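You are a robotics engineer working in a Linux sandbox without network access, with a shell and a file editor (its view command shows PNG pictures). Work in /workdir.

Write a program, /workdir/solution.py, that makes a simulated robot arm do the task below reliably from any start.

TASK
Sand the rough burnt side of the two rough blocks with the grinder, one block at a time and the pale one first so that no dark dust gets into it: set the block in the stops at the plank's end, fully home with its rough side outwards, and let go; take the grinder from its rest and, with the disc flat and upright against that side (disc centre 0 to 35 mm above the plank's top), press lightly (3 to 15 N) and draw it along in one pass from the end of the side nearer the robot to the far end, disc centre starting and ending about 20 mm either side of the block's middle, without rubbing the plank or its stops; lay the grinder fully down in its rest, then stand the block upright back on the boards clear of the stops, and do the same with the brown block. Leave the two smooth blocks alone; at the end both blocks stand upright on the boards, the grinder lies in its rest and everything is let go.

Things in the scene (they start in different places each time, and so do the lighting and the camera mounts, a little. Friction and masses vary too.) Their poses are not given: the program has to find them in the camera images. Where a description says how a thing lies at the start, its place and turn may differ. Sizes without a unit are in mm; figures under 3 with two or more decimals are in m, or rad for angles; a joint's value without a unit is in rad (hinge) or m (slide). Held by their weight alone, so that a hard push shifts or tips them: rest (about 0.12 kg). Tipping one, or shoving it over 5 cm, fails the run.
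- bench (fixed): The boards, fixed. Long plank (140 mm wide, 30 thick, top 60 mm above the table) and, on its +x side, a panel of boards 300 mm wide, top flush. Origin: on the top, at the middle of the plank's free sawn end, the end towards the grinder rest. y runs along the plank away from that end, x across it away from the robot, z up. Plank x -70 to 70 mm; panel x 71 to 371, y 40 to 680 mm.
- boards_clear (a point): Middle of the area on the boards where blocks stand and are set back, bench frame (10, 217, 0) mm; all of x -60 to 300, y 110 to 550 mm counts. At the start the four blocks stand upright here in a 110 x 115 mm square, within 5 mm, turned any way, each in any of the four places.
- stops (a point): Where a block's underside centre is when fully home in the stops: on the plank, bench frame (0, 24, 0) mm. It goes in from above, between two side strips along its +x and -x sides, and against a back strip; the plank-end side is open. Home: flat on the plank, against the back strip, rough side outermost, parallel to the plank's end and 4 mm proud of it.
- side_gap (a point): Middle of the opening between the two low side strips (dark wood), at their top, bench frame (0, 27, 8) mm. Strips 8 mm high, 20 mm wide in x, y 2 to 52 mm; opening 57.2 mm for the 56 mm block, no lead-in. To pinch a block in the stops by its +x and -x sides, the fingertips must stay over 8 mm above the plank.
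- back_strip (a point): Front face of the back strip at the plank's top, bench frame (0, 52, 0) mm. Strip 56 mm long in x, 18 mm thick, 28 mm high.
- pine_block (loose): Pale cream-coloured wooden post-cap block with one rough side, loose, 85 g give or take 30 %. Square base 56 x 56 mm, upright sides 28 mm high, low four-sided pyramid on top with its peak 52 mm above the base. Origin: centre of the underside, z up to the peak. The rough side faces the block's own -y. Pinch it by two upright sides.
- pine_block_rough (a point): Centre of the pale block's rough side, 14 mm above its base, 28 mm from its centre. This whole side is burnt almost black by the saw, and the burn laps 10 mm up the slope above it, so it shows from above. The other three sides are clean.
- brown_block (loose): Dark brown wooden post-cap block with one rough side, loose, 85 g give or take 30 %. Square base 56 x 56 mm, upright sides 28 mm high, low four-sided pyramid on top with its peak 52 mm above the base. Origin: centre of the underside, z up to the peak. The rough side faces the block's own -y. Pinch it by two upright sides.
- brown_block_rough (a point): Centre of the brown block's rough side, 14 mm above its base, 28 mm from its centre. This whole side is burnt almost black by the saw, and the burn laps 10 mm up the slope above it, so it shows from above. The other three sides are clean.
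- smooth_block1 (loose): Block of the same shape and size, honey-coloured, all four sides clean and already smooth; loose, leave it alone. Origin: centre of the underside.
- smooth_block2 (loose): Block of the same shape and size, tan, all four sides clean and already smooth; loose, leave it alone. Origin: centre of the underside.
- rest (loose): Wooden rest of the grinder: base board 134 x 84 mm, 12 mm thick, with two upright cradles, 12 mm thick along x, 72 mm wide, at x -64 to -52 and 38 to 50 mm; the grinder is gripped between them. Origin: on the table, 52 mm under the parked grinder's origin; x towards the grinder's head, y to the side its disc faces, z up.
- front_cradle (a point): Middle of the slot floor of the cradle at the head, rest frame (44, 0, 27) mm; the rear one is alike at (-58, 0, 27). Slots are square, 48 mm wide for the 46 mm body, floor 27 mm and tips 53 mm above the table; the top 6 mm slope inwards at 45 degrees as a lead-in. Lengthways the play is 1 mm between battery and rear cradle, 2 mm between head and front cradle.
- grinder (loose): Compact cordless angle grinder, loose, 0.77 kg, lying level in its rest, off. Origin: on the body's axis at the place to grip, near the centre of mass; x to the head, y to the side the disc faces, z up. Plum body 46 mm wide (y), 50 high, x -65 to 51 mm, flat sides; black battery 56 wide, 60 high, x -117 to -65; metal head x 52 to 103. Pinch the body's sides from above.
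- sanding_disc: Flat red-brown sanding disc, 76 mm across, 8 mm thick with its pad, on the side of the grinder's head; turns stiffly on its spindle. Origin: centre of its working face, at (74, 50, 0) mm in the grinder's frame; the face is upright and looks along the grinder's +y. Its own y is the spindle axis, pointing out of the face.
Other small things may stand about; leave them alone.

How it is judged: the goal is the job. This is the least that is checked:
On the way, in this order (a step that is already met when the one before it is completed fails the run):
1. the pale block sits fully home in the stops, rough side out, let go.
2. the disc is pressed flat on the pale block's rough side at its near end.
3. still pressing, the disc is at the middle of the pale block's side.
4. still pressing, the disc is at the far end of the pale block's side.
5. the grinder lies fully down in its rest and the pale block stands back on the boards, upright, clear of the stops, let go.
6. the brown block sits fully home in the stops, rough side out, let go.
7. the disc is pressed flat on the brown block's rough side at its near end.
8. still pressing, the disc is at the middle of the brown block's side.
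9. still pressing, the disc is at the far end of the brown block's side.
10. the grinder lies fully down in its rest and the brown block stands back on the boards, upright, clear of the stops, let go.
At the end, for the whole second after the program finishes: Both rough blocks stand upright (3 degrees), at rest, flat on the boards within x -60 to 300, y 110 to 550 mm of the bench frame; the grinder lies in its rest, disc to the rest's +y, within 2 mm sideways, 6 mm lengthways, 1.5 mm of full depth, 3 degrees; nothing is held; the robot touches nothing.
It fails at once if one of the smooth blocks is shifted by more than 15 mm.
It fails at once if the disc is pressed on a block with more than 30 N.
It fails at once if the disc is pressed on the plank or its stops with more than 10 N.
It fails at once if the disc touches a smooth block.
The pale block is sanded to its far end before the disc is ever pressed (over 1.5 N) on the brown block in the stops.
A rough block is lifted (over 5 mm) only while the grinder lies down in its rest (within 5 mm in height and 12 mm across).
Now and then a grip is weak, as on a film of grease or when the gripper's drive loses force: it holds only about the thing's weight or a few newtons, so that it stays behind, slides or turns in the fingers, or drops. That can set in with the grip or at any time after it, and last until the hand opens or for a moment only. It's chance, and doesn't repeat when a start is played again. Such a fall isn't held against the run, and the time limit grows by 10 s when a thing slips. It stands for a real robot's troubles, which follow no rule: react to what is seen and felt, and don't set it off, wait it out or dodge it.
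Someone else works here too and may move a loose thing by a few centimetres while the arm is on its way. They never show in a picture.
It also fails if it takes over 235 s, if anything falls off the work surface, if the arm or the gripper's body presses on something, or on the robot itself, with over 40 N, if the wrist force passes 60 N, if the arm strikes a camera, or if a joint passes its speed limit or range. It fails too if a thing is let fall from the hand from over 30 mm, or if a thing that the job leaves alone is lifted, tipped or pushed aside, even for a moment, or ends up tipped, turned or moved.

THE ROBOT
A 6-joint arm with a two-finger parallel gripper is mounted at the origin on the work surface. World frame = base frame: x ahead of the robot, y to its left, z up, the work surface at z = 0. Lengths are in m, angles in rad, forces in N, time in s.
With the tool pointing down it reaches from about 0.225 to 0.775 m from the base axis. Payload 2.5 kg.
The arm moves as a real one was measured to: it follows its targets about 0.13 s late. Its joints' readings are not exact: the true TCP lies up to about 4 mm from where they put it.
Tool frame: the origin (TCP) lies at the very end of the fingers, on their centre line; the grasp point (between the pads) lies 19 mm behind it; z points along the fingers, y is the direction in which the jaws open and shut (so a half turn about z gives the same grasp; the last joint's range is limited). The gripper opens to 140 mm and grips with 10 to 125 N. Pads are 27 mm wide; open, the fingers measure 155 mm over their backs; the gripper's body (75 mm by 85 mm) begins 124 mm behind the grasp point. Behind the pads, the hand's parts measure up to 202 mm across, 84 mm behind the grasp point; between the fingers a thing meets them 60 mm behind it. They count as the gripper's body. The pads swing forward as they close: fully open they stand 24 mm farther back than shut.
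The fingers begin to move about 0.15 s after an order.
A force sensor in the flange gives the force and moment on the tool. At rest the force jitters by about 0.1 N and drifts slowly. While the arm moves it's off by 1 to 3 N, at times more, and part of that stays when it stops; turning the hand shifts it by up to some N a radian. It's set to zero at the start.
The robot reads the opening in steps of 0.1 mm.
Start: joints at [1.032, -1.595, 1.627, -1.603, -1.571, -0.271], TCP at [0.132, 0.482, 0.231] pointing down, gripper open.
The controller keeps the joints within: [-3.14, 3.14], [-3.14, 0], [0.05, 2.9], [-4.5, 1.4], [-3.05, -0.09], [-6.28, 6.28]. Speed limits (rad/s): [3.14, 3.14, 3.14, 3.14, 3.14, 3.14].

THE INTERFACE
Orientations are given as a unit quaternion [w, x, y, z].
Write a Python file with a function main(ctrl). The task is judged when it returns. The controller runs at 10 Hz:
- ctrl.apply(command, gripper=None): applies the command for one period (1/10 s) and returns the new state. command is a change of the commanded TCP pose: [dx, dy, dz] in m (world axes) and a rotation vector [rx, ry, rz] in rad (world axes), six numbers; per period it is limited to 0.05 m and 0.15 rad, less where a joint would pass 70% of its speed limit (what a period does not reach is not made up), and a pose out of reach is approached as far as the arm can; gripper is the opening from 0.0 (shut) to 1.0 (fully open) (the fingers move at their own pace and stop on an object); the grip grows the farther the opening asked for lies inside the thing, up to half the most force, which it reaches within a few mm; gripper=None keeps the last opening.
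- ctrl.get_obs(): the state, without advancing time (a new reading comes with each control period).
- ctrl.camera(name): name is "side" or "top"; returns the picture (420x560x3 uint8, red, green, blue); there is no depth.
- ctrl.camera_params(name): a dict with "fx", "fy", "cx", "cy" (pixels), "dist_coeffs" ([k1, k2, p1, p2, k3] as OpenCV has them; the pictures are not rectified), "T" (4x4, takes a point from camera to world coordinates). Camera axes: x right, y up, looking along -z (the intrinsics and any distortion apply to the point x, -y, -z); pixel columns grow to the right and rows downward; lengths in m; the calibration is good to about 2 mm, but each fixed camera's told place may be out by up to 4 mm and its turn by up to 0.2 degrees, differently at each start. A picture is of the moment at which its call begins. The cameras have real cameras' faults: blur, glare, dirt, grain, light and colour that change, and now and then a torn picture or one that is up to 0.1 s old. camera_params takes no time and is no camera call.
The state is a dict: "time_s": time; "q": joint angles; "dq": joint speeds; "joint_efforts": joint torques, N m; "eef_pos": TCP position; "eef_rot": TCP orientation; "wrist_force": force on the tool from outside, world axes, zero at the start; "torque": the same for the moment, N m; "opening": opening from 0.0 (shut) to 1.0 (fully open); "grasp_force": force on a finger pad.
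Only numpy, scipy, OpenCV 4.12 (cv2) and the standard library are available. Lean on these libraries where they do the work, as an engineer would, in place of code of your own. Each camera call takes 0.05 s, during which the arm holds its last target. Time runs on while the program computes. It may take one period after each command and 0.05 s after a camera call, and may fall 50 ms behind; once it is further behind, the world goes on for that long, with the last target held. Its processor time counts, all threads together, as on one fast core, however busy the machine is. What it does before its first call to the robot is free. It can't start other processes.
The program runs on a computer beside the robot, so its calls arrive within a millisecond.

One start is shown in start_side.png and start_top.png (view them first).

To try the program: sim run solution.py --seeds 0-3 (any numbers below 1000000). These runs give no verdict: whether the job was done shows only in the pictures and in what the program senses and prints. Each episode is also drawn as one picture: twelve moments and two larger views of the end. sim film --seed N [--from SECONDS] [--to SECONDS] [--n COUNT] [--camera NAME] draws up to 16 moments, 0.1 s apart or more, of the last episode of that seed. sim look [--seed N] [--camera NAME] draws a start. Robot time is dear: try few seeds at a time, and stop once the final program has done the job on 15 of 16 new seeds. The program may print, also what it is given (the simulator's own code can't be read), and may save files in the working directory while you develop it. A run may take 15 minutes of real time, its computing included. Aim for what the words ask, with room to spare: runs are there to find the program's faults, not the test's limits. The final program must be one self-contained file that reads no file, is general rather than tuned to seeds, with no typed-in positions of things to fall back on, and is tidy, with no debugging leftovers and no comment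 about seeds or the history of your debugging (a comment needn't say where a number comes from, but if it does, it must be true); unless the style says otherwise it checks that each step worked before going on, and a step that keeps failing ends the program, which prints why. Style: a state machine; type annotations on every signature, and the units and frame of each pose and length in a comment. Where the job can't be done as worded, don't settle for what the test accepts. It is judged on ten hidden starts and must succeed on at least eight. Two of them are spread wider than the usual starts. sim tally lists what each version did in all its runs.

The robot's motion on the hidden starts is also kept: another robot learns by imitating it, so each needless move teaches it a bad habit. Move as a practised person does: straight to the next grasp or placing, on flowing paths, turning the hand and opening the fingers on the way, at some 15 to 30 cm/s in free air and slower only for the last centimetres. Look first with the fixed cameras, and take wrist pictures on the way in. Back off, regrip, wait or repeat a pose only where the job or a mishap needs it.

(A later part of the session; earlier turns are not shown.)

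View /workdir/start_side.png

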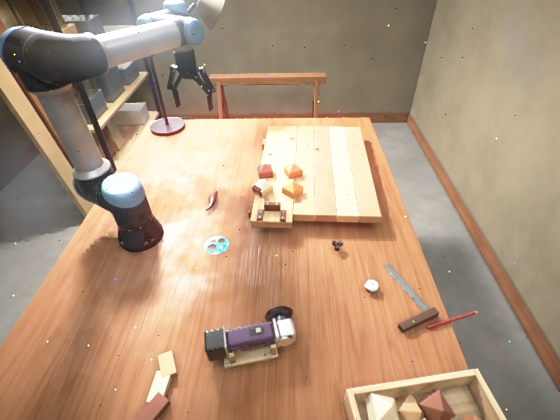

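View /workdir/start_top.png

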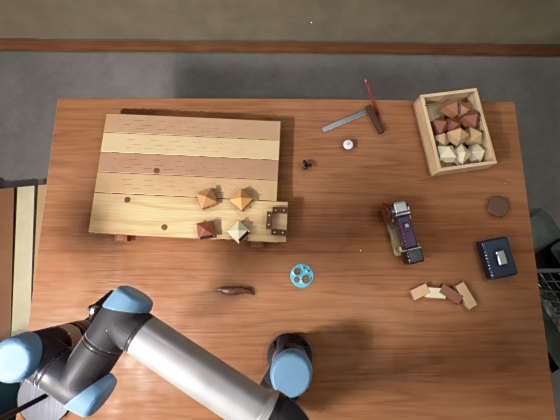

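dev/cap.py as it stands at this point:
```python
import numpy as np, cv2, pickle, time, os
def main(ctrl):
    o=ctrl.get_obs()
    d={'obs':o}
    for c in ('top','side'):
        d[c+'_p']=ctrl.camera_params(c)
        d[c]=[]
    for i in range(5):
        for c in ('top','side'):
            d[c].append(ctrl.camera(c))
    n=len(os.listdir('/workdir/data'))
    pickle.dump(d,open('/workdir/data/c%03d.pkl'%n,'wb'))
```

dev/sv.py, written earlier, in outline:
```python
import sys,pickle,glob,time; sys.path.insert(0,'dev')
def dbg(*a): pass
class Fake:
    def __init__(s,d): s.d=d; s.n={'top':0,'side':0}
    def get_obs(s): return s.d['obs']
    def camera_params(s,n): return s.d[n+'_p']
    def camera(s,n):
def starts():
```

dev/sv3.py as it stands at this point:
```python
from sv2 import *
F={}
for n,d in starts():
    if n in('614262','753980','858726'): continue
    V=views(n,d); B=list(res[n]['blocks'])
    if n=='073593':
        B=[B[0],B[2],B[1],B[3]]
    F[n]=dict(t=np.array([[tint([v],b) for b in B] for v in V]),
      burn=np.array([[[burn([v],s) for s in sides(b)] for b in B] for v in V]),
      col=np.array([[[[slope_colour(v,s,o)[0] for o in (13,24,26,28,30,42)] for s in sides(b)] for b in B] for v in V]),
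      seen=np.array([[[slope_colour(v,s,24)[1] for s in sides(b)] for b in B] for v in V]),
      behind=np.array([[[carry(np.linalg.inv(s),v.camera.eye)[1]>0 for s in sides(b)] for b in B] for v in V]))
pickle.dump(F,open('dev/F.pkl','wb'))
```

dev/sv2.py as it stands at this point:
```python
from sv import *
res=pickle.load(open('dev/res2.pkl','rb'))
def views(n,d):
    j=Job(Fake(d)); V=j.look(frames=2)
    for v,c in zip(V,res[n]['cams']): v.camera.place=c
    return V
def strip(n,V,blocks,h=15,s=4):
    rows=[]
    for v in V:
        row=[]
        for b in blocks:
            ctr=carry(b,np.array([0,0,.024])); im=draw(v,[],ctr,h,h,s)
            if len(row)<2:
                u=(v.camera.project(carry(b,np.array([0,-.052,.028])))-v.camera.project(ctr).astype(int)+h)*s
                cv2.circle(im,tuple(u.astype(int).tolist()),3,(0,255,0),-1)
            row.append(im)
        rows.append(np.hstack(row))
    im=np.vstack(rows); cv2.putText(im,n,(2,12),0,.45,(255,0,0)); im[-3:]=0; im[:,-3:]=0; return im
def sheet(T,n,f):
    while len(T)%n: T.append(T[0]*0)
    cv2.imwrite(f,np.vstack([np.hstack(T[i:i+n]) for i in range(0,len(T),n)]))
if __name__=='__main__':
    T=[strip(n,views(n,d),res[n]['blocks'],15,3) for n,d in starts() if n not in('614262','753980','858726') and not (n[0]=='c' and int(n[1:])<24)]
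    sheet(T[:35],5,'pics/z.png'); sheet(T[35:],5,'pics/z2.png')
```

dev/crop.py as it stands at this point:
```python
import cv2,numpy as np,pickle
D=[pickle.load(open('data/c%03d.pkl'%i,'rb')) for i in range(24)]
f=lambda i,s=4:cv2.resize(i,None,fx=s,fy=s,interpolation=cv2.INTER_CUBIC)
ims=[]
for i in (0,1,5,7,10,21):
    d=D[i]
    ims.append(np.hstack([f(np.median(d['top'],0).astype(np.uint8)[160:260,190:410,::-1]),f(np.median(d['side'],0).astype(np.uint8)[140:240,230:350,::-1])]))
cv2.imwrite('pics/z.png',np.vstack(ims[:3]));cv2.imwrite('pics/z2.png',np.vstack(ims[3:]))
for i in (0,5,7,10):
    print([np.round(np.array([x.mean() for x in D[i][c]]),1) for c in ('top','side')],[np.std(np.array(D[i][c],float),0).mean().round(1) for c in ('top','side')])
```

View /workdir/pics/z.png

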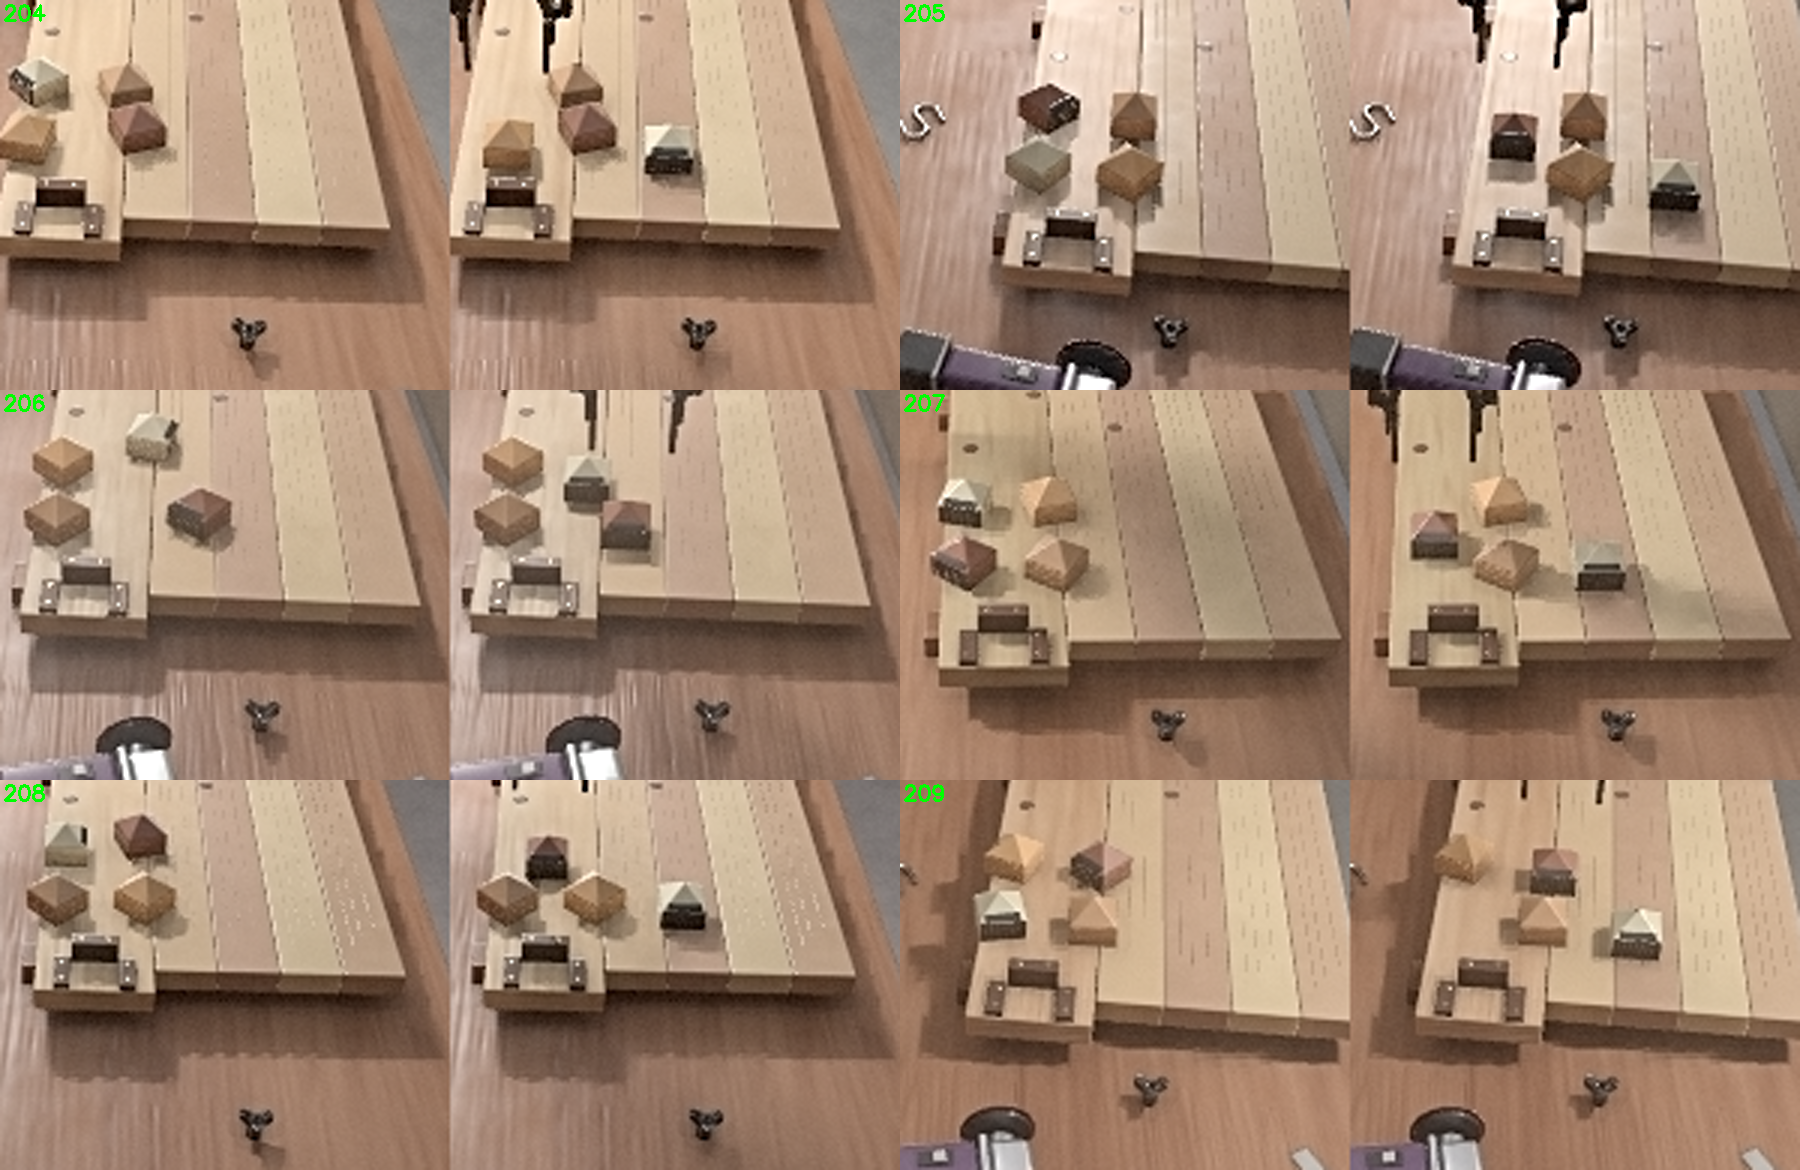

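```bash
cd /workdir && export OMP_NUM_THREADS=1 OPENBLAS_NUM_THREADS=1; sim run dev/cap.py --seeds 204 | head -1; cat > dev/one.py <<'E'
from sv import *
d=pickle.load(open('data/%s.pkl'%sys.argv[1],'rb'))
j=Job(Fake(d)); j.survey(); V=j.first_views
for b in j.blocks:
    print(b.name,(carry(np.linalg.inv(j.bench),b.place[:3,3])/MM).round(),score(V,BLOCK,b.place).round(2))
    for v in V: print('   ',np.exp(tint(v,b.place)).round(),np.round([burn([v],s) for s in sides(b.place)],2),score([v],BLOCK,b.place).round(2))
ctr=np.mean([b.place[:3,3] for b in j.blocks],0)
it=[(BLOCK,b.place,c) for b,c in zip(j.blocks,[(255,255,255),(0,0,255),(0,255,0),(0,255,0)])]
cv2.imwrite('pics/z.png',np.vstack([np.hstack([draw(v,i,ctr,60,44,7) for v in V]) for i in ([],it)]))
E
python3 dev/one.py c084
```

View /workdir/pics/z.png

```text
seed 204: ran (1.8 s)
pale [-44. 278.   0.] [0.48]
    [234. 226. 204.] [ 1.26 -0.01  0.03 -0.  ] [0.5]
    [229. 214. 186.] [0.9  0.02 0.   0.  ] [0.47]
brown [-47. 158.   0.] [0.52]
    [221. 176. 114.] [ 0.35  0.03 -0.01  0.04] [0.48]
    [212. 159. 107.] [ 0.06  0.   -0.    0.01] [0.56]
smooth [ 84. 189.   0.] [0.46]
    [190. 155. 135.] [ 0.02 -0.    0.12 -0.  ] [0.23]
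    [169. 110.  91.] [ 0.02 -0.    0.   -0.  ] [0.71]
smooth [ 67. 272.   0.] [0.5]
    [220. 182. 149.] [ 0.03  0.01  0.02 -0.01] [0.36]
    [211. 163. 121.] [ 0.05 -0.01  0.   -0.01] [0.65]
```

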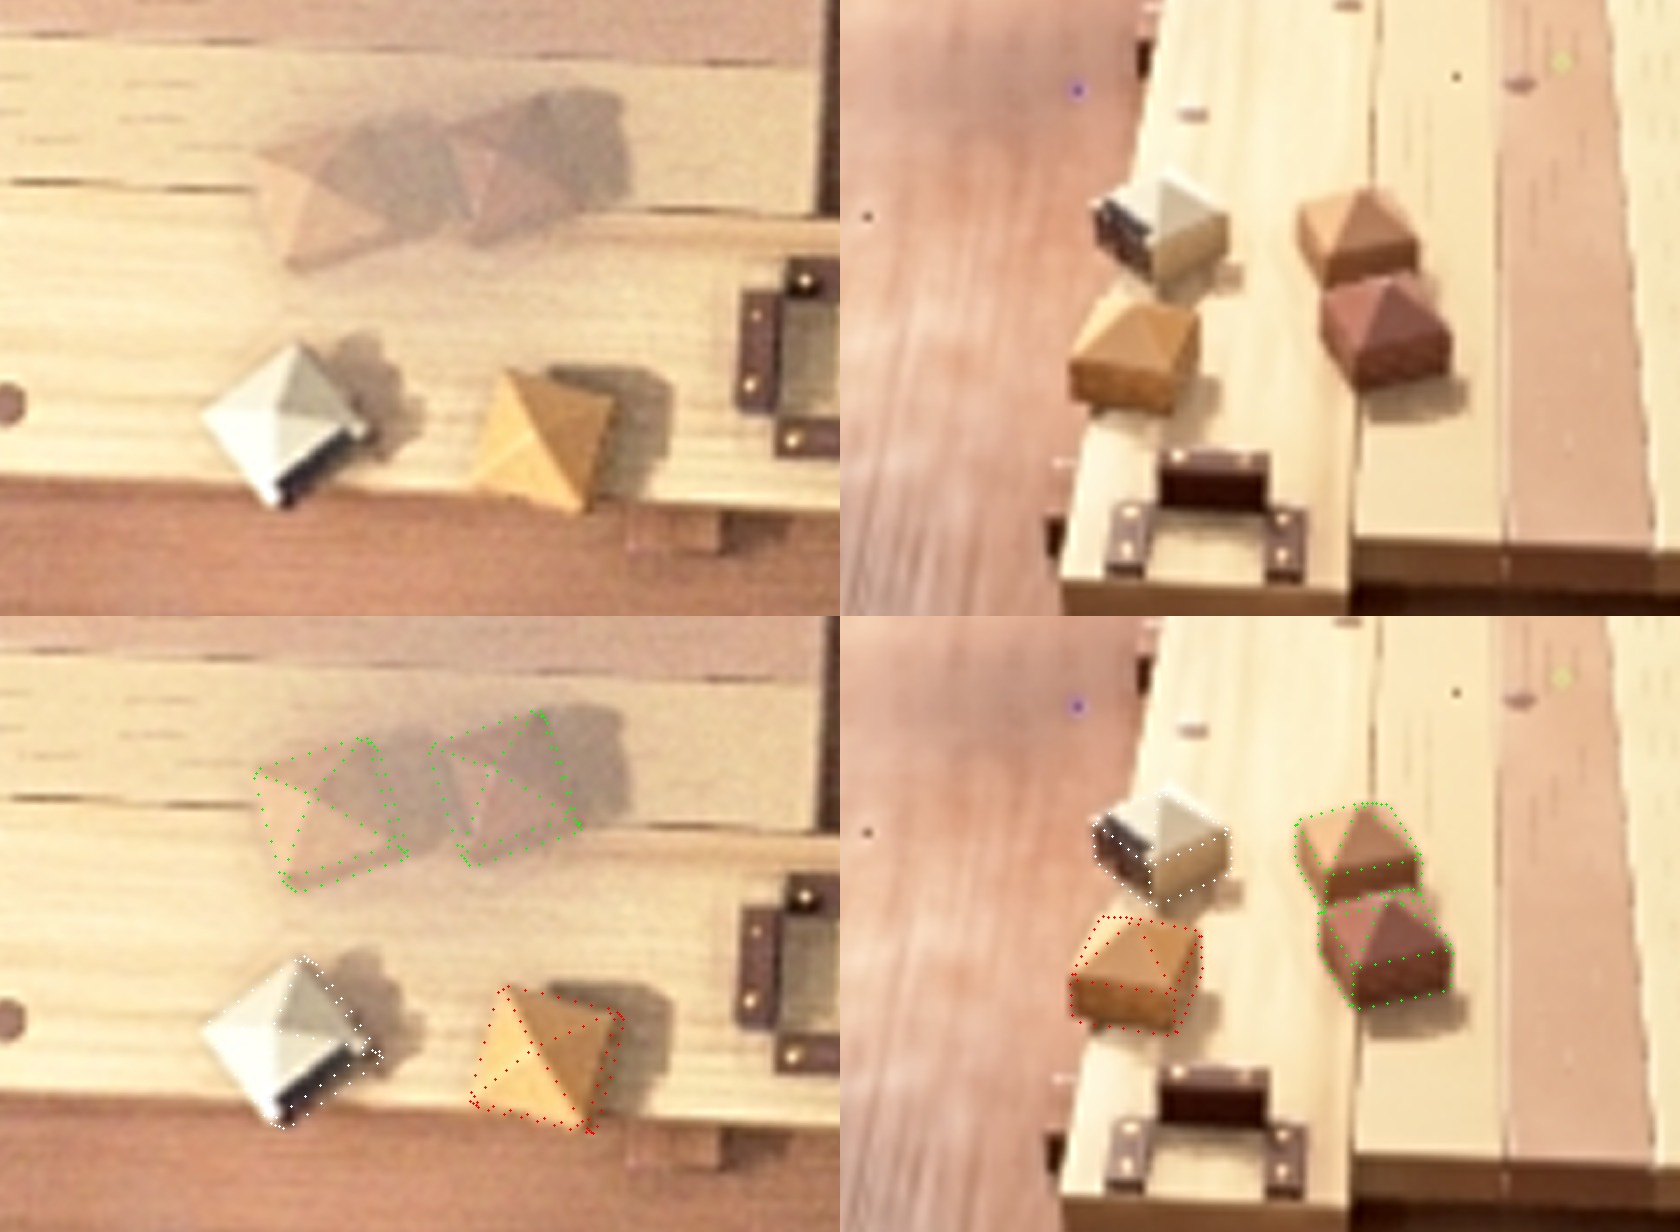

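```bash
cd /workdir && export OMP_NUM_THREADS=1 OPENBLAS_NUM_THREADS=1; sed -i 's/range(5)/range(2)/' dev/cap.py; sim run dev/cap.py --seeds 400-499 | grep -c ran; nproc; cat > dev/sv4.py <<'E'
from sv import *
from multiprocessing import Pool
S=dict(starts())
for n in ('614262','753980','858726'): del S[n]
def f(n):
    j=Job(Fake(S[n]))
    try: j.survey()
    except Mishap as m: print(n,'MISHAP',m); return n,None
    V=j.first_views
    return n,dict(bench=j.bench,rest=j.rest,blocks=[b.place for b in j.blocks],cams=[v.camera.place for v in V],sc=[score(V,PLANK_END,j.bench)[0],score(V,PARKED,j.rest)[0]]+[score(V,BLOCK,b.place)[0] for b in j.blocks])
with Pool(4) as p: res={n:r for n,r in p.map(f,list(S)) if r}
pickle.dump(res,open('dev/res2.pkl','wb'))
sc=np.array([r['sc'] for r in res.values()]); print(len(res),sc.min(0).round(2),[list(res)[i] for i in sc.argmin(0)])
E
python3 dev/sv4.py; python3 - <<'E'
import sys; sys.path.insert(0,'dev')
from sv2 import *
T=[strip(n,views(n,d),res[n]['blocks'],15,3) for n,d in starts() if n[0]=='c' and int(n[1:])>84 and n in res]
sheet(T[:35],5,'pics/z.png'); sheet(T[35:70],5,'pics/z2.png'); sheet(T[70:],5,'pics/z3.png')
E
```

View /workdir/pics/z.png

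View /workdir/pics/z2.png

View /workdir/pics/z3.png

```text
100
1
194 [0.5  0.45 0.29 0.36 0.37 0.41] ['c043', 'c071', 'c169', 'c168', 'c065', 'c065']
```

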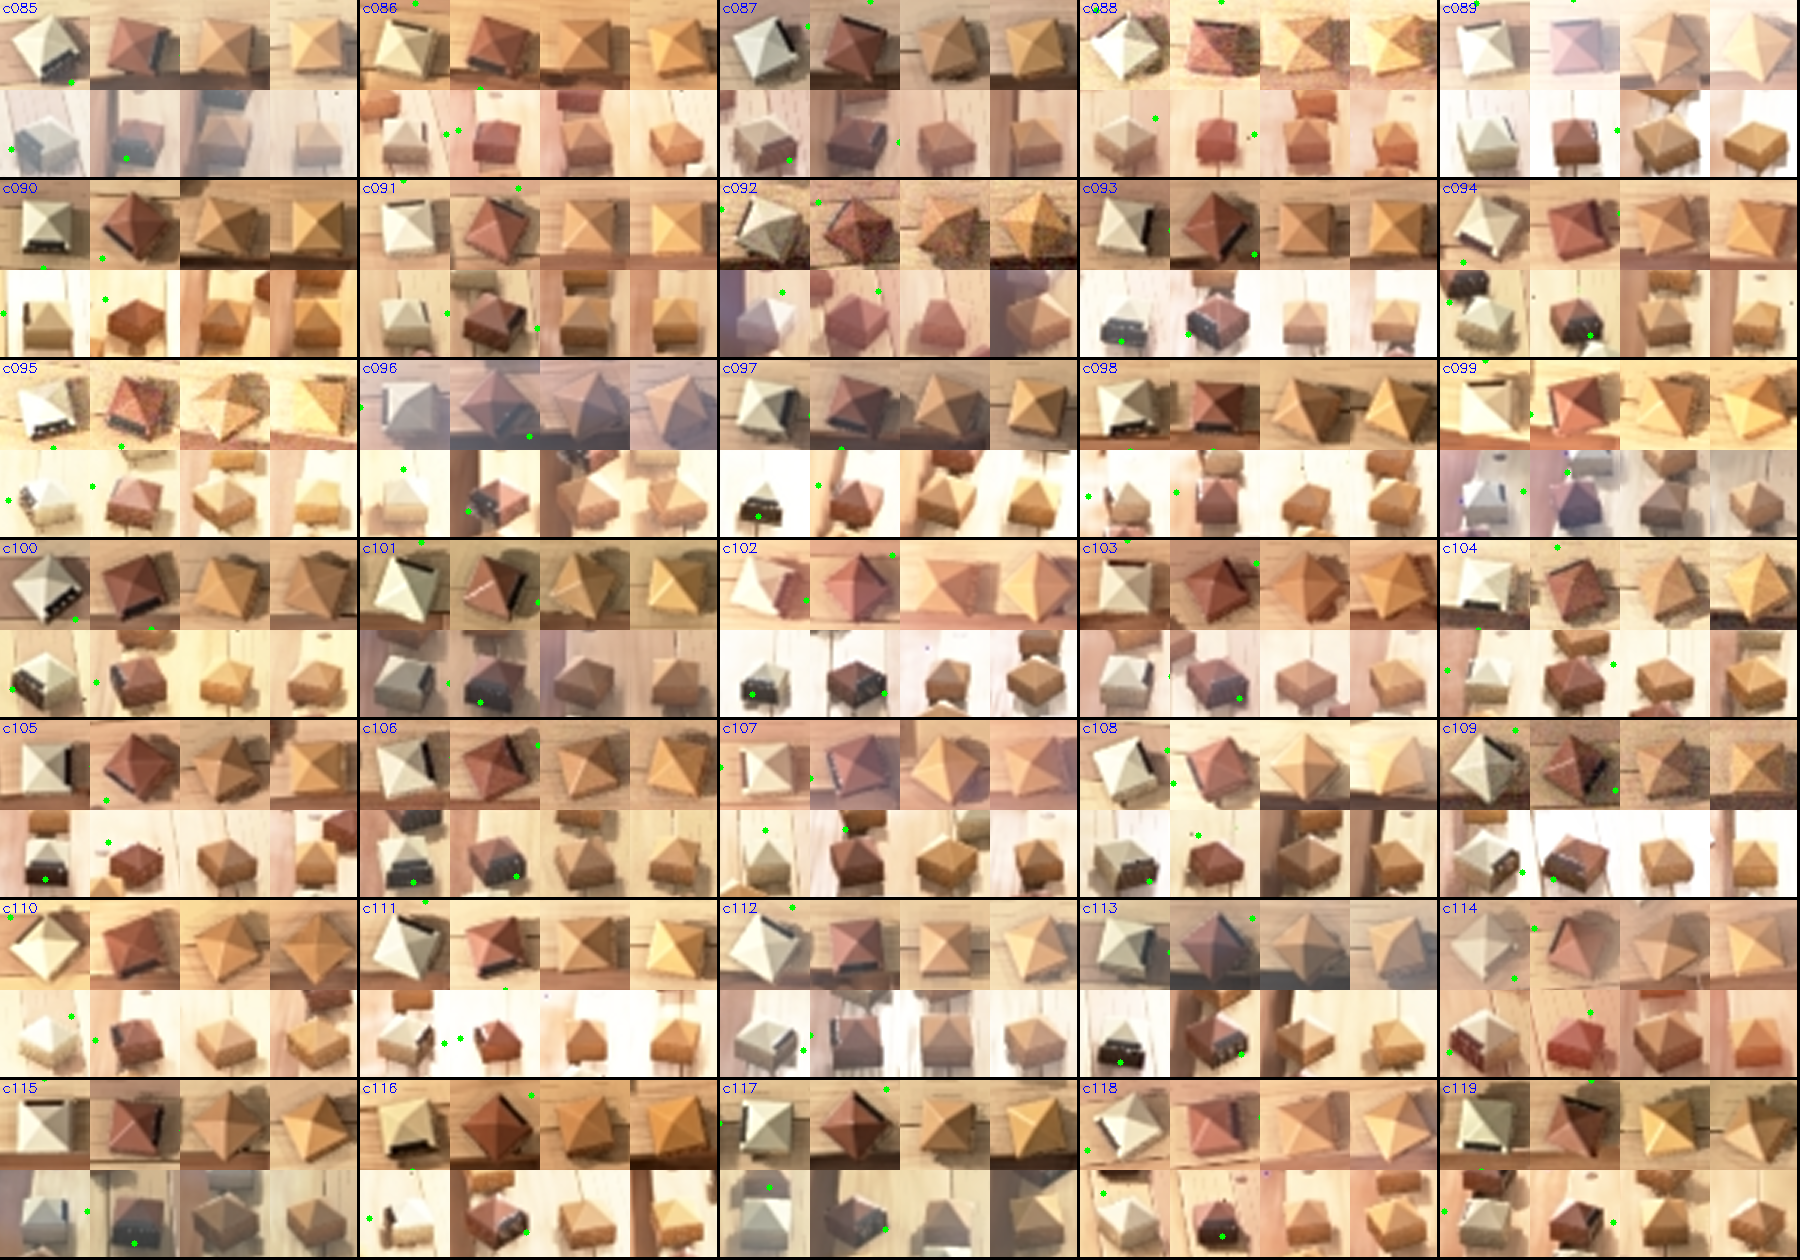

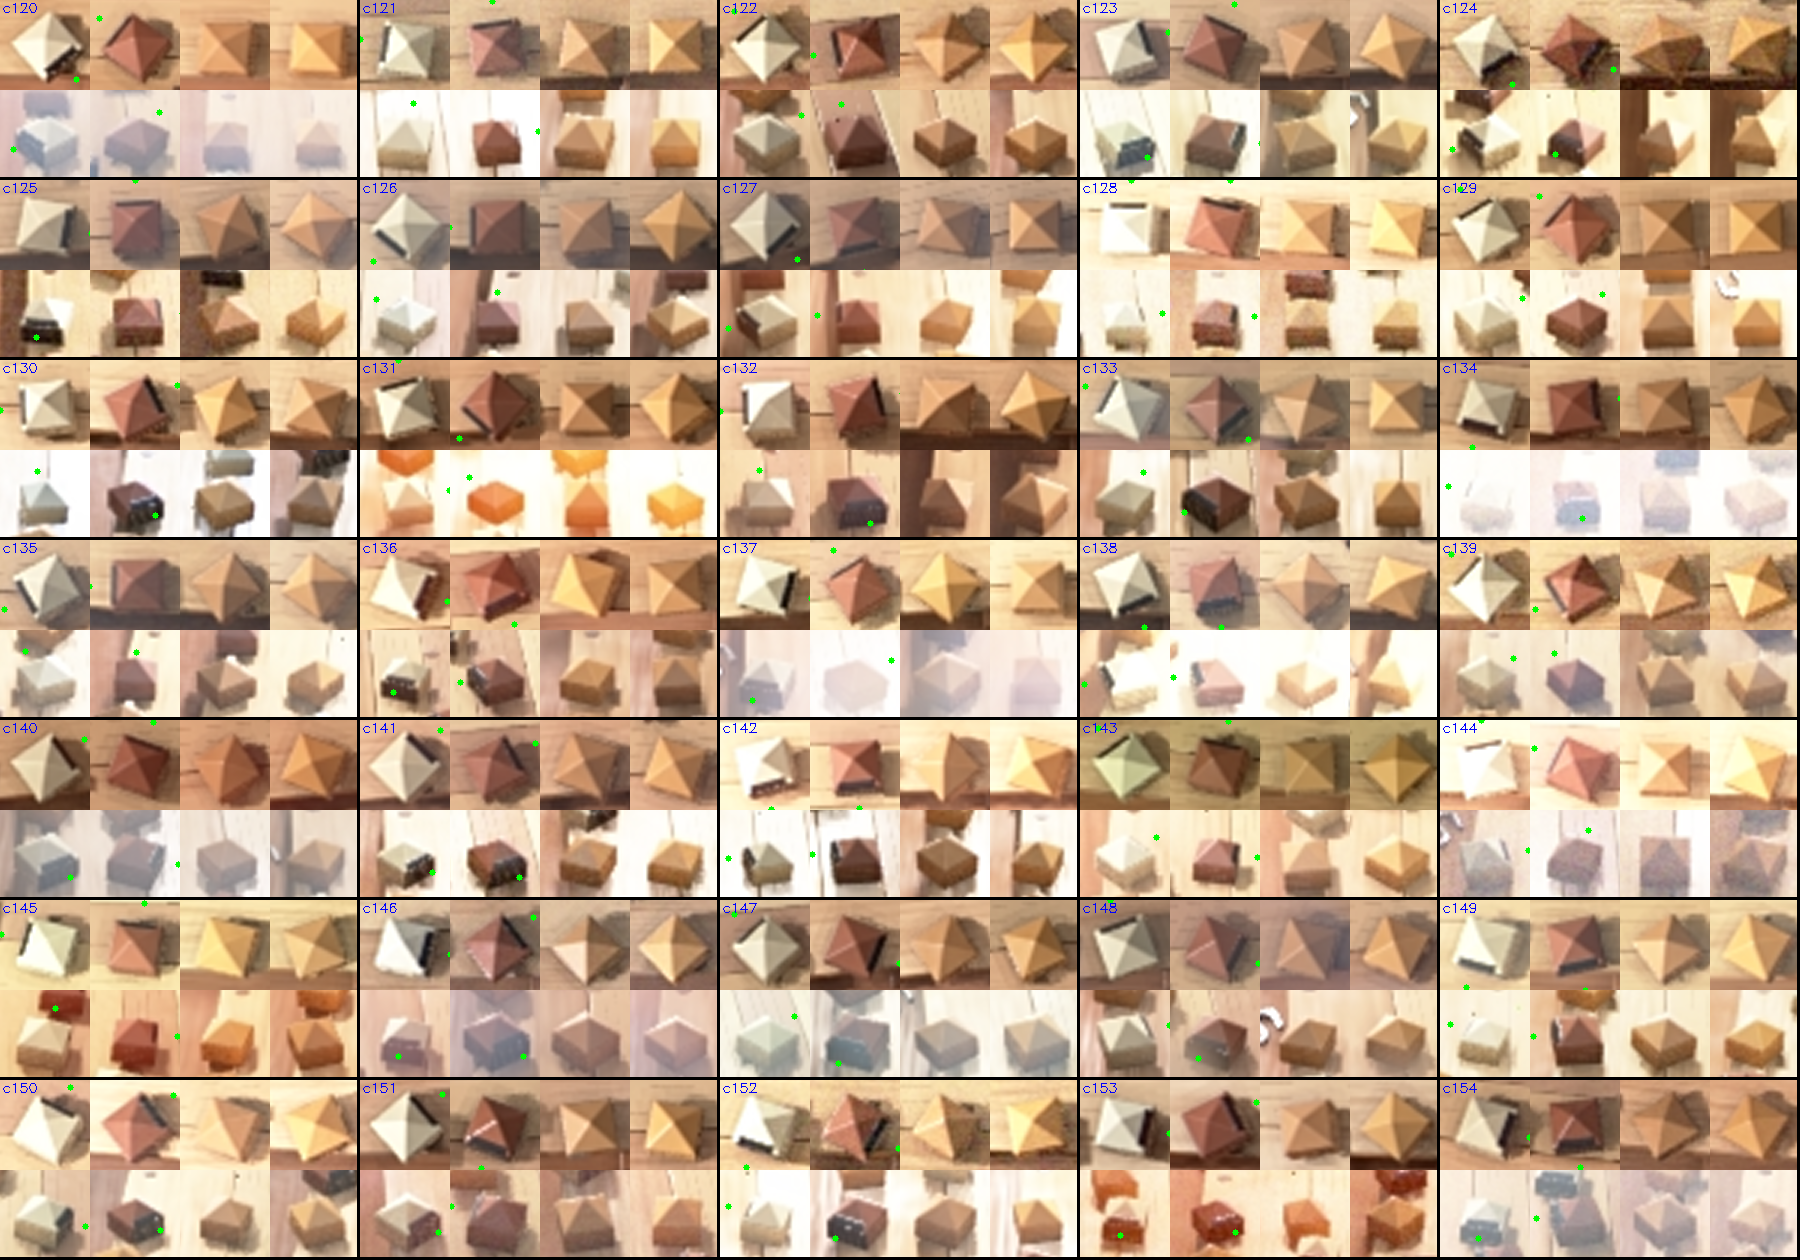

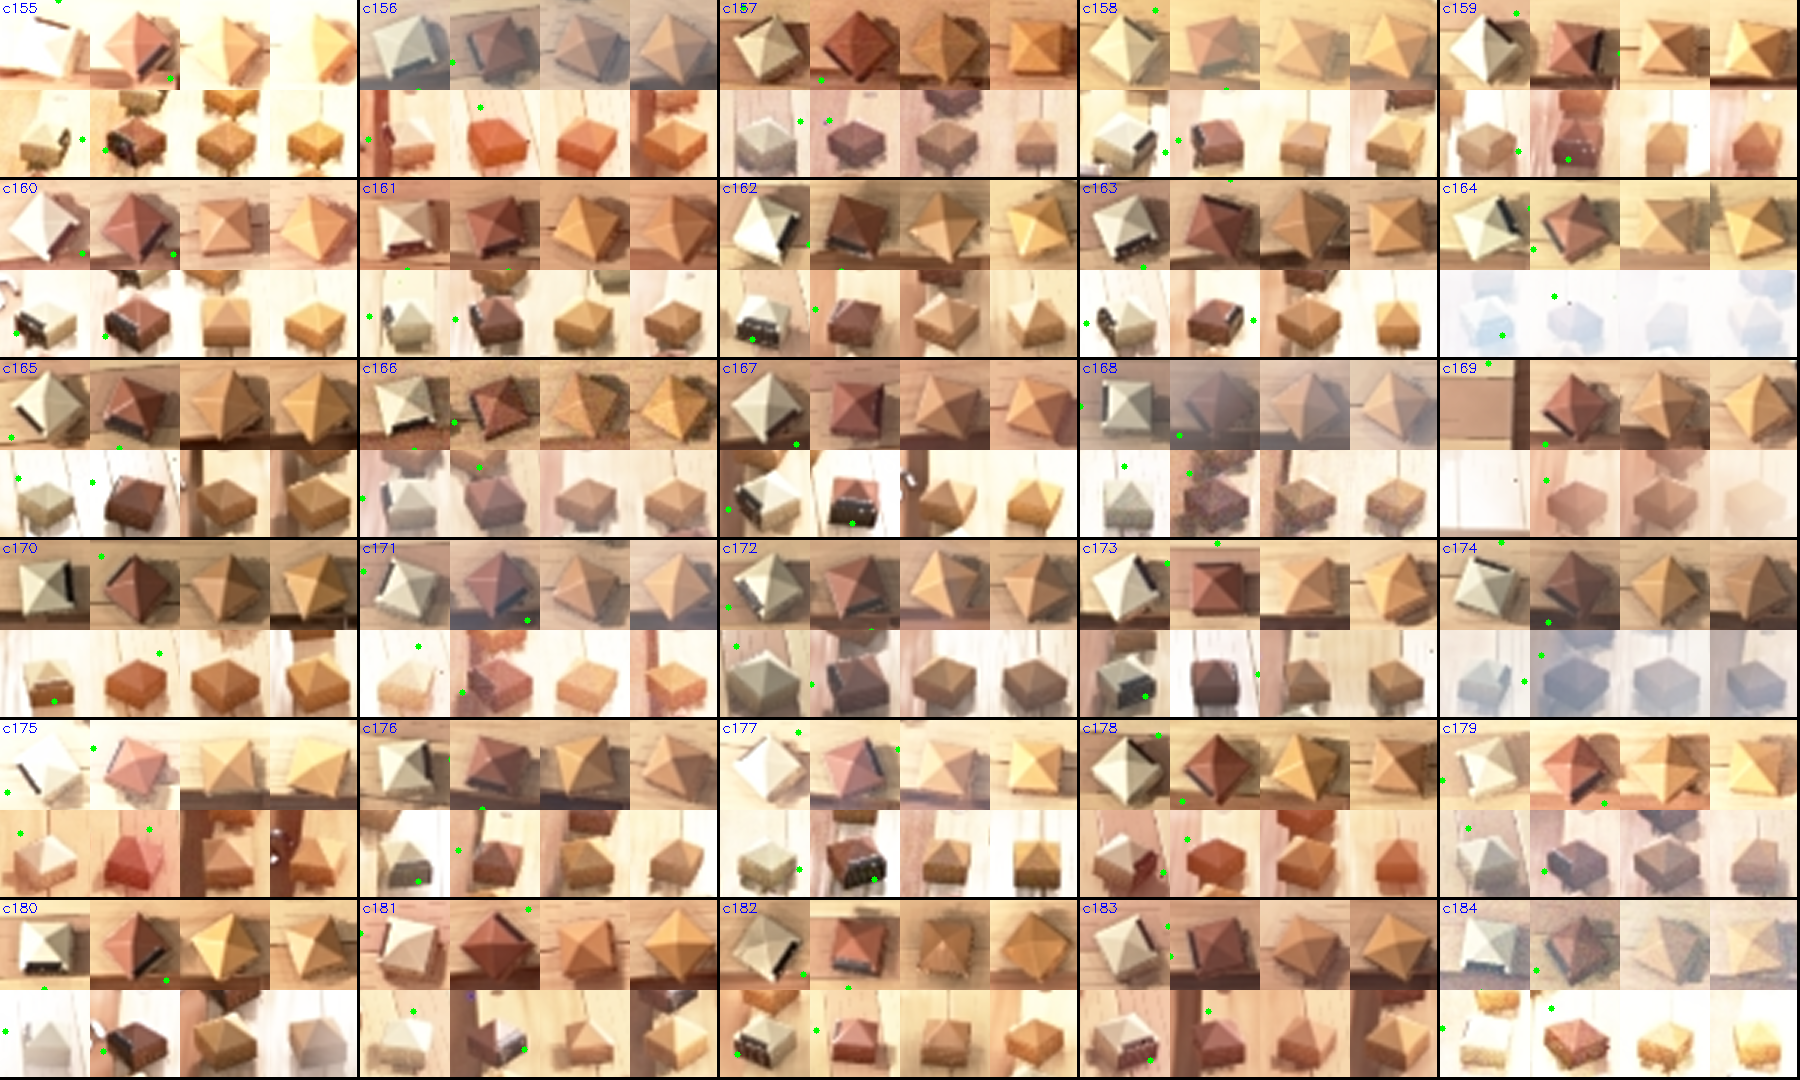

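```bash
cd /workdir && export OMP_NUM_THREADS=1 OPENBLAS_NUM_THREADS=1; python3 dev/one.py c169; cat > dev/sv3.py <<'E'
from sv2 import *
F={}
for n,d in starts():
    if n not in res or n=='c169': continue
    V=views(n,d); B=list(res[n]['blocks'])
    if n=='c084': B=[B[0],B[2],B[1],B[3]]; B[1]=max(sides(B[1]),key=lambda s:burn(V,s))
    def spread(v,b):
        g=carry(b,box(np.linspace(-40,40,15),np.linspace(-40,40,15),(20,))*MM)
        c=np.log(sample(v.rgb,v.camera.project(g)[None])[0].clip(1))
        return c
    F[n]=dict(t=np.array([[tint(v,b) for b in B] for v in V]),q=np.array([[score([v],BLOCK,b)[0] for b in B] for v in V]),
      patch=np.array([[spread(v,b) for b in B] for v in V]),
      burn=np.array([[[burn([v],s) for s in sides(b)] for b in B] for v in V]),
      col=np.array([[[[slope_colour(v,s,o)[0] for o in (13,24,26,28,30,42,17,22,34)] for s in sides(b)] for b in B] for v in V]),
      seen=np.array([[[slope_colour(v,s,24)[1] for s in sides(b)] for b in B] for v in V]),
      behind=np.array([[[carry(np.linalg.inv(s),v.camera.eye)[1]>0 for s in sides(b)] for b in B] for v in V]))
pickle.dump(F,open('dev/F.pkl','wb'))
E
python3 dev/sv3.py; cat > dev/an.py <<'E'
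import pickle,numpy as np
F=pickle.load(open('dev/F.pkl','rb')); N=list(F)
A={k:np.array([F[n][k] for n in N]) for k in F[N[0]]}
def rep(name,m):
    o=np.argsort(m)[:5]; md=np.median(m); print(name,'med %.2f'%md,' '.join('%s %.2f'%(N[i],m[i]/md) for i in o))
t,q,bu=A['t'],A['q'],A['burn']
mar=lambda s:s[:,1]-s[:,2:].max(1)
B=bu.sum(1).max(-1)
for w in ([1,-2,0],[1,-2,.5],[1,-2,1],[1.5,-2,.5]):
  c=t@w
  for k in (0,.25,.5,1):
    rep('eq   %s %s'%(w,k),mar(c.mean(1)+k*B))
    for p in (2,4):
      ww=q[:,:,1:].clip(.05)**p
      # pairwise
      W=np.minimum(ww[:,:,:1],ww[:,:,1:]); W=W/W.sum(1,keepdims=True)
      rep('  pair p%d'%p,((W*(c[:,:,1:2]-c[:,:,2:])).sum(1)+k*(B[:,1:2]-B[:,2:])).min(1))
    rel=c-np.median(c[:,:,1:],axis=2,keepdims=True)
    rep('  max',mar(rel.max(1)+k*B))
E
python3 dev/an.py
```

View /workdir/pics/z.png

```text
pale [178.  68.   0.] [0.29]
    [200. 156. 129.] [-0.   -0.01 -0.01 -0.  ] [0.34]
    [253. 249. 244.] [ 0.  0. -0. -0.] [0.23]
brown [-44. 275.   0.] [0.51]
    [165. 106.  89.] [0.68 0.04 0.06 0.03] [0.5]
    [205. 153. 131.] [ 0.    0.03 -0.01  0.  ] [0.51]
smooth [-47. 159.   0.] [0.46]
    [192. 144. 105.] [0.1  0.01 0.   0.05] [0.42]
    [197. 148. 121.] [-0.    0.    0.    0.04] [0.51]
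smooth [ 66. 276.   0.] [0.41]
    [220. 175. 117.] [0.04 0.   0.02 0.02] [0.5]
    [244. 221. 193.] [-0.    0.    0.    0.01] [0.31]
eq   [1, -2, 0] 0 med 0.44 073593 -0.09 c061 0.12 c010 0.23 c089 0.30 c072 0.36
  pair p2 med 0.43 073593 -0.15 c061 0.13 c010 0.25 c058 0.30 c182 0.34
  pair p4 med 0.44 073593 -0.21 c061 0.13 c058 0.21 c010 0.26 c174 0.29
  max med 0.55 073593 0.17 c061 0.20 c010 0.29 c072 0.36 c182 0.42
eq   [1, -2, 0] 0.25 med 0.66 073593 -0.03 c061 0.17 c010 0.26 c089 0.28 c084 0.35
  pair p2 med 0.66 073593 -0.06 c061 0.17 c010 0.28 c089 0.31 c174 0.40
  pair p4 med 0.64 073593 -0.10 c061 0.18 c010 0.30 c089 0.34 c174 0.36
  max med 0.77 073593 0.16 c061 0.22 c010 0.30 c089 0.41 c072 0.43
eq   [1, -2, 0] 0.5 med 0.87 073593 0.01 c084 0.18 c061 0.19 c089 0.27 c010 0.29
  pair p2 med 0.88 073593 -0.02 c061 0.20 c089 0.29 c010 0.29 c144 0.33
  pair p4 med 0.87 073593 -0.05 c061 0.20 c010 0.30 c089 0.31 c144 0.34
  max med 0.98 073593 0.15 c061 0.23 c010 0.32 c084 0.37 c089 0.38
eq   [1, -2, 0] 1 med 1.30 c084 0.01 073593 0.04 c061 0.22 c144 0.25 c089 0.26
  pair p2 med 1.31 073593 0.02 c084 0.12 c061 0.22 c144 0.25 c089 0.27
  pair p4 med 1.31 073593 0.00 c084 0.15 c061 0.22 c144 0.26 c089 0.29
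  max med 1.42 073593 0.14 c084 0.15 c061 0.24 c010 0.32 c089 0.33
eq   [1, -2, 0.5] 0 med 0.35 073593 0.22 c010 0.27 c061 0.33 c174 0.46 c096 0.46
  pair p2 med 0.35 073593 0.17 c010 0.29 c061 0.34 c174 0.38 c058 0.43
  pair p4 med 0.35 073593 0.12 c174 0.30 c010 0.30 c058 0.34 c061 0.34
  max med 0.44 c010 0.30 073593 0.47 c061 0.50 c078 0.51 c072 0.52
eq   [1, -2, 0.5] 0.25 med 0.56 073593 0.18 c010 0.31 c061 0.31 c089 0.41 c144 0.42
  pair p2 med 0.56 073593 0.15 c010 0.31 c061 0.32 c174 0.42 c089 0.42
  pair p4 med 0.55 073593 0.12 c061 0.32 c010 0.32 c174 0.37 c089 0.44
  max med 0.65 c010 0.32 073593 0.35 c061 0.43 c089 0.52 c135 0.53
eq   [1, -2, 0.5] 0.5 med 0.78 073593 0.16 c084 0.21 c061 0.30 c010 0.31 c144 0.32
  pair p2 med 0.78 073593 0.14 c061 0.30 c084 0.31 c010 0.32 c144 0.33
  pair p4 med 0.77 073593 0.12 c061 0.31 c010 0.33 c144 0.35 c084 0.35
  max med 0.85 073593 0.30 c084 0.33 c010 0.33 c061 0.39 c089 0.45
eq   [1, -2, 0.5] 1 med 1.18 c084 0.01 073593 0.15 c144 0.25 c061 0.30 c089 0.33
  pair p2 med 1.21 c084 0.08 073593 0.13 c144 0.25 c061 0.29 c089 0.33
  pair p4 med 1.21 c084 0.10 073593 0.11 c144 0.25 c061 0.29 c089 0.33
  max med 1.30 c084 0.10 073593 0.23 c010 0.33 c144 0.34 c061 0.35
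eq   [1, -2, 1] 0 med 0.25 c010 0.35 c174 0.47 c096 0.49 c060 0.50 c156 0.53
  pair p2 med 0.25 c010 0.37 c174 0.39 c096 0.49 c060 0.55 c156 0.56
  pair p4 med 0.25 c174 0.31 c010 0.37 c096 0.48 c028 0.48 c081 0.53
  max med 0.30 c010 0.34 c156 0.55 c078 0.61 c096 0.63 c148 0.65
eq   [1, -2, 1] 0.25 med 0.46 c010 0.36 c084 0.40 c168 0.43 c144 0.44 073593 0.47
  pair p2 med 0.46 c010 0.36 c174 0.43 073593 0.45 c144 0.45 c168 0.46
  pair p4 med 0.46 c010 0.37 c174 0.39 073593 0.43 c144 0.47 c120 0.49
  max med 0.51 c010 0.35 c156 0.50 c168 0.51 c174 0.51 c061 0.51
eq   [1, -2, 1] 0.5 med 0.66 c084 0.25 c144 0.33 073593 0.36 c010 0.36 c168 0.37
  pair p2 med 0.67 c084 0.28 c144 0.34 073593 0.34 c010 0.36 c168 0.39
  pair p4 med 0.68 c084 0.29 073593 0.32 c144 0.34 c010 0.36 c168 0.41
  max med 0.71 c084 0.27 c010 0.35 c174 0.42 c168 0.43 c061 0.45
eq   [1, -2, 1] 1 med 1.09 c084 0.02 c144 0.24 073593 0.26 c174 0.31 c168 0.31
  pair p2 med 1.10 c084 0.04 c144 0.24 073593 0.25 c168 0.33 c174 0.33
  pair p4 med 1.12 c084 0.04 073593 0.24 c144 0.24 c168 0.34 458242 0.34
  max med 1.15 c084 0.04 c174 0.33 c144 0.35 c010 0.35 c168 0.35
eq   [1.5, -2, 0.5] 0 med 0.26 c174 0.21 c081 0.31 c010 0.36 c168 0.39 c096 0.46
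  pair p2 med 0.25 c174 0.12 c081 0.25 c010 0.39 c058 0.42 073593 0.43
  pair p4 med 0.25 c174 0.04 c081 0.20 c058 0.32 073593 0.37 c010 0.41
  max med 0.32 c174 0.41 c010 0.41 c078 0.43 c081 0.44 c072 0.45
eq   [1.5, -2, 0.5] 0.25 med 0.46 c084 0.30 c174 0.31 073593 0.33 c168 0.33 c010 0.37
  pair p2 med 0.46 c174 0.28 073593 0.29 c081 0.35 c168 0.37 c010 0.37
  pair p4 med 0.47 c174 0.24 073593 0.25 c081 0.32 c010 0.38 c061 0.39
  max med 0.53 c174 0.36 c010 0.39 c168 0.41 c084 0.45 c081 0.45
eq   [1.5, -2, 0.5] 0.5 med 0.67 c084 0.10 073593 0.26 c174 0.27 c168 0.30 c144 0.33
  pair p2 med 0.66 c084 0.20 073593 0.24 c174 0.30 c168 0.33 c144 0.34
  pair p4 med 0.66 073593 0.21 c084 0.24 c174 0.32 c061 0.34 c168 0.35
  max med 0.74 c084 0.22 c174 0.31 c168 0.36 c010 0.38 c061 0.43
eq   [1.5, -2, 0.5] 1 med 1.07 c084 -0.08 073593 0.21 c144 0.24 c174 0.25 c168 0.28
  pair p2 med 1.09 c084 -0.01 073593 0.19 c144 0.24 c174 0.26 c168 0.29
  pair p4 med 1.10 c084 0.01 073593 0.17 c144 0.25 c174 0.27 c061 0.30
  max med 1.18 c084 0.01 c174 0.26 c168 0.30 073593 0.34 c144 0.35
```

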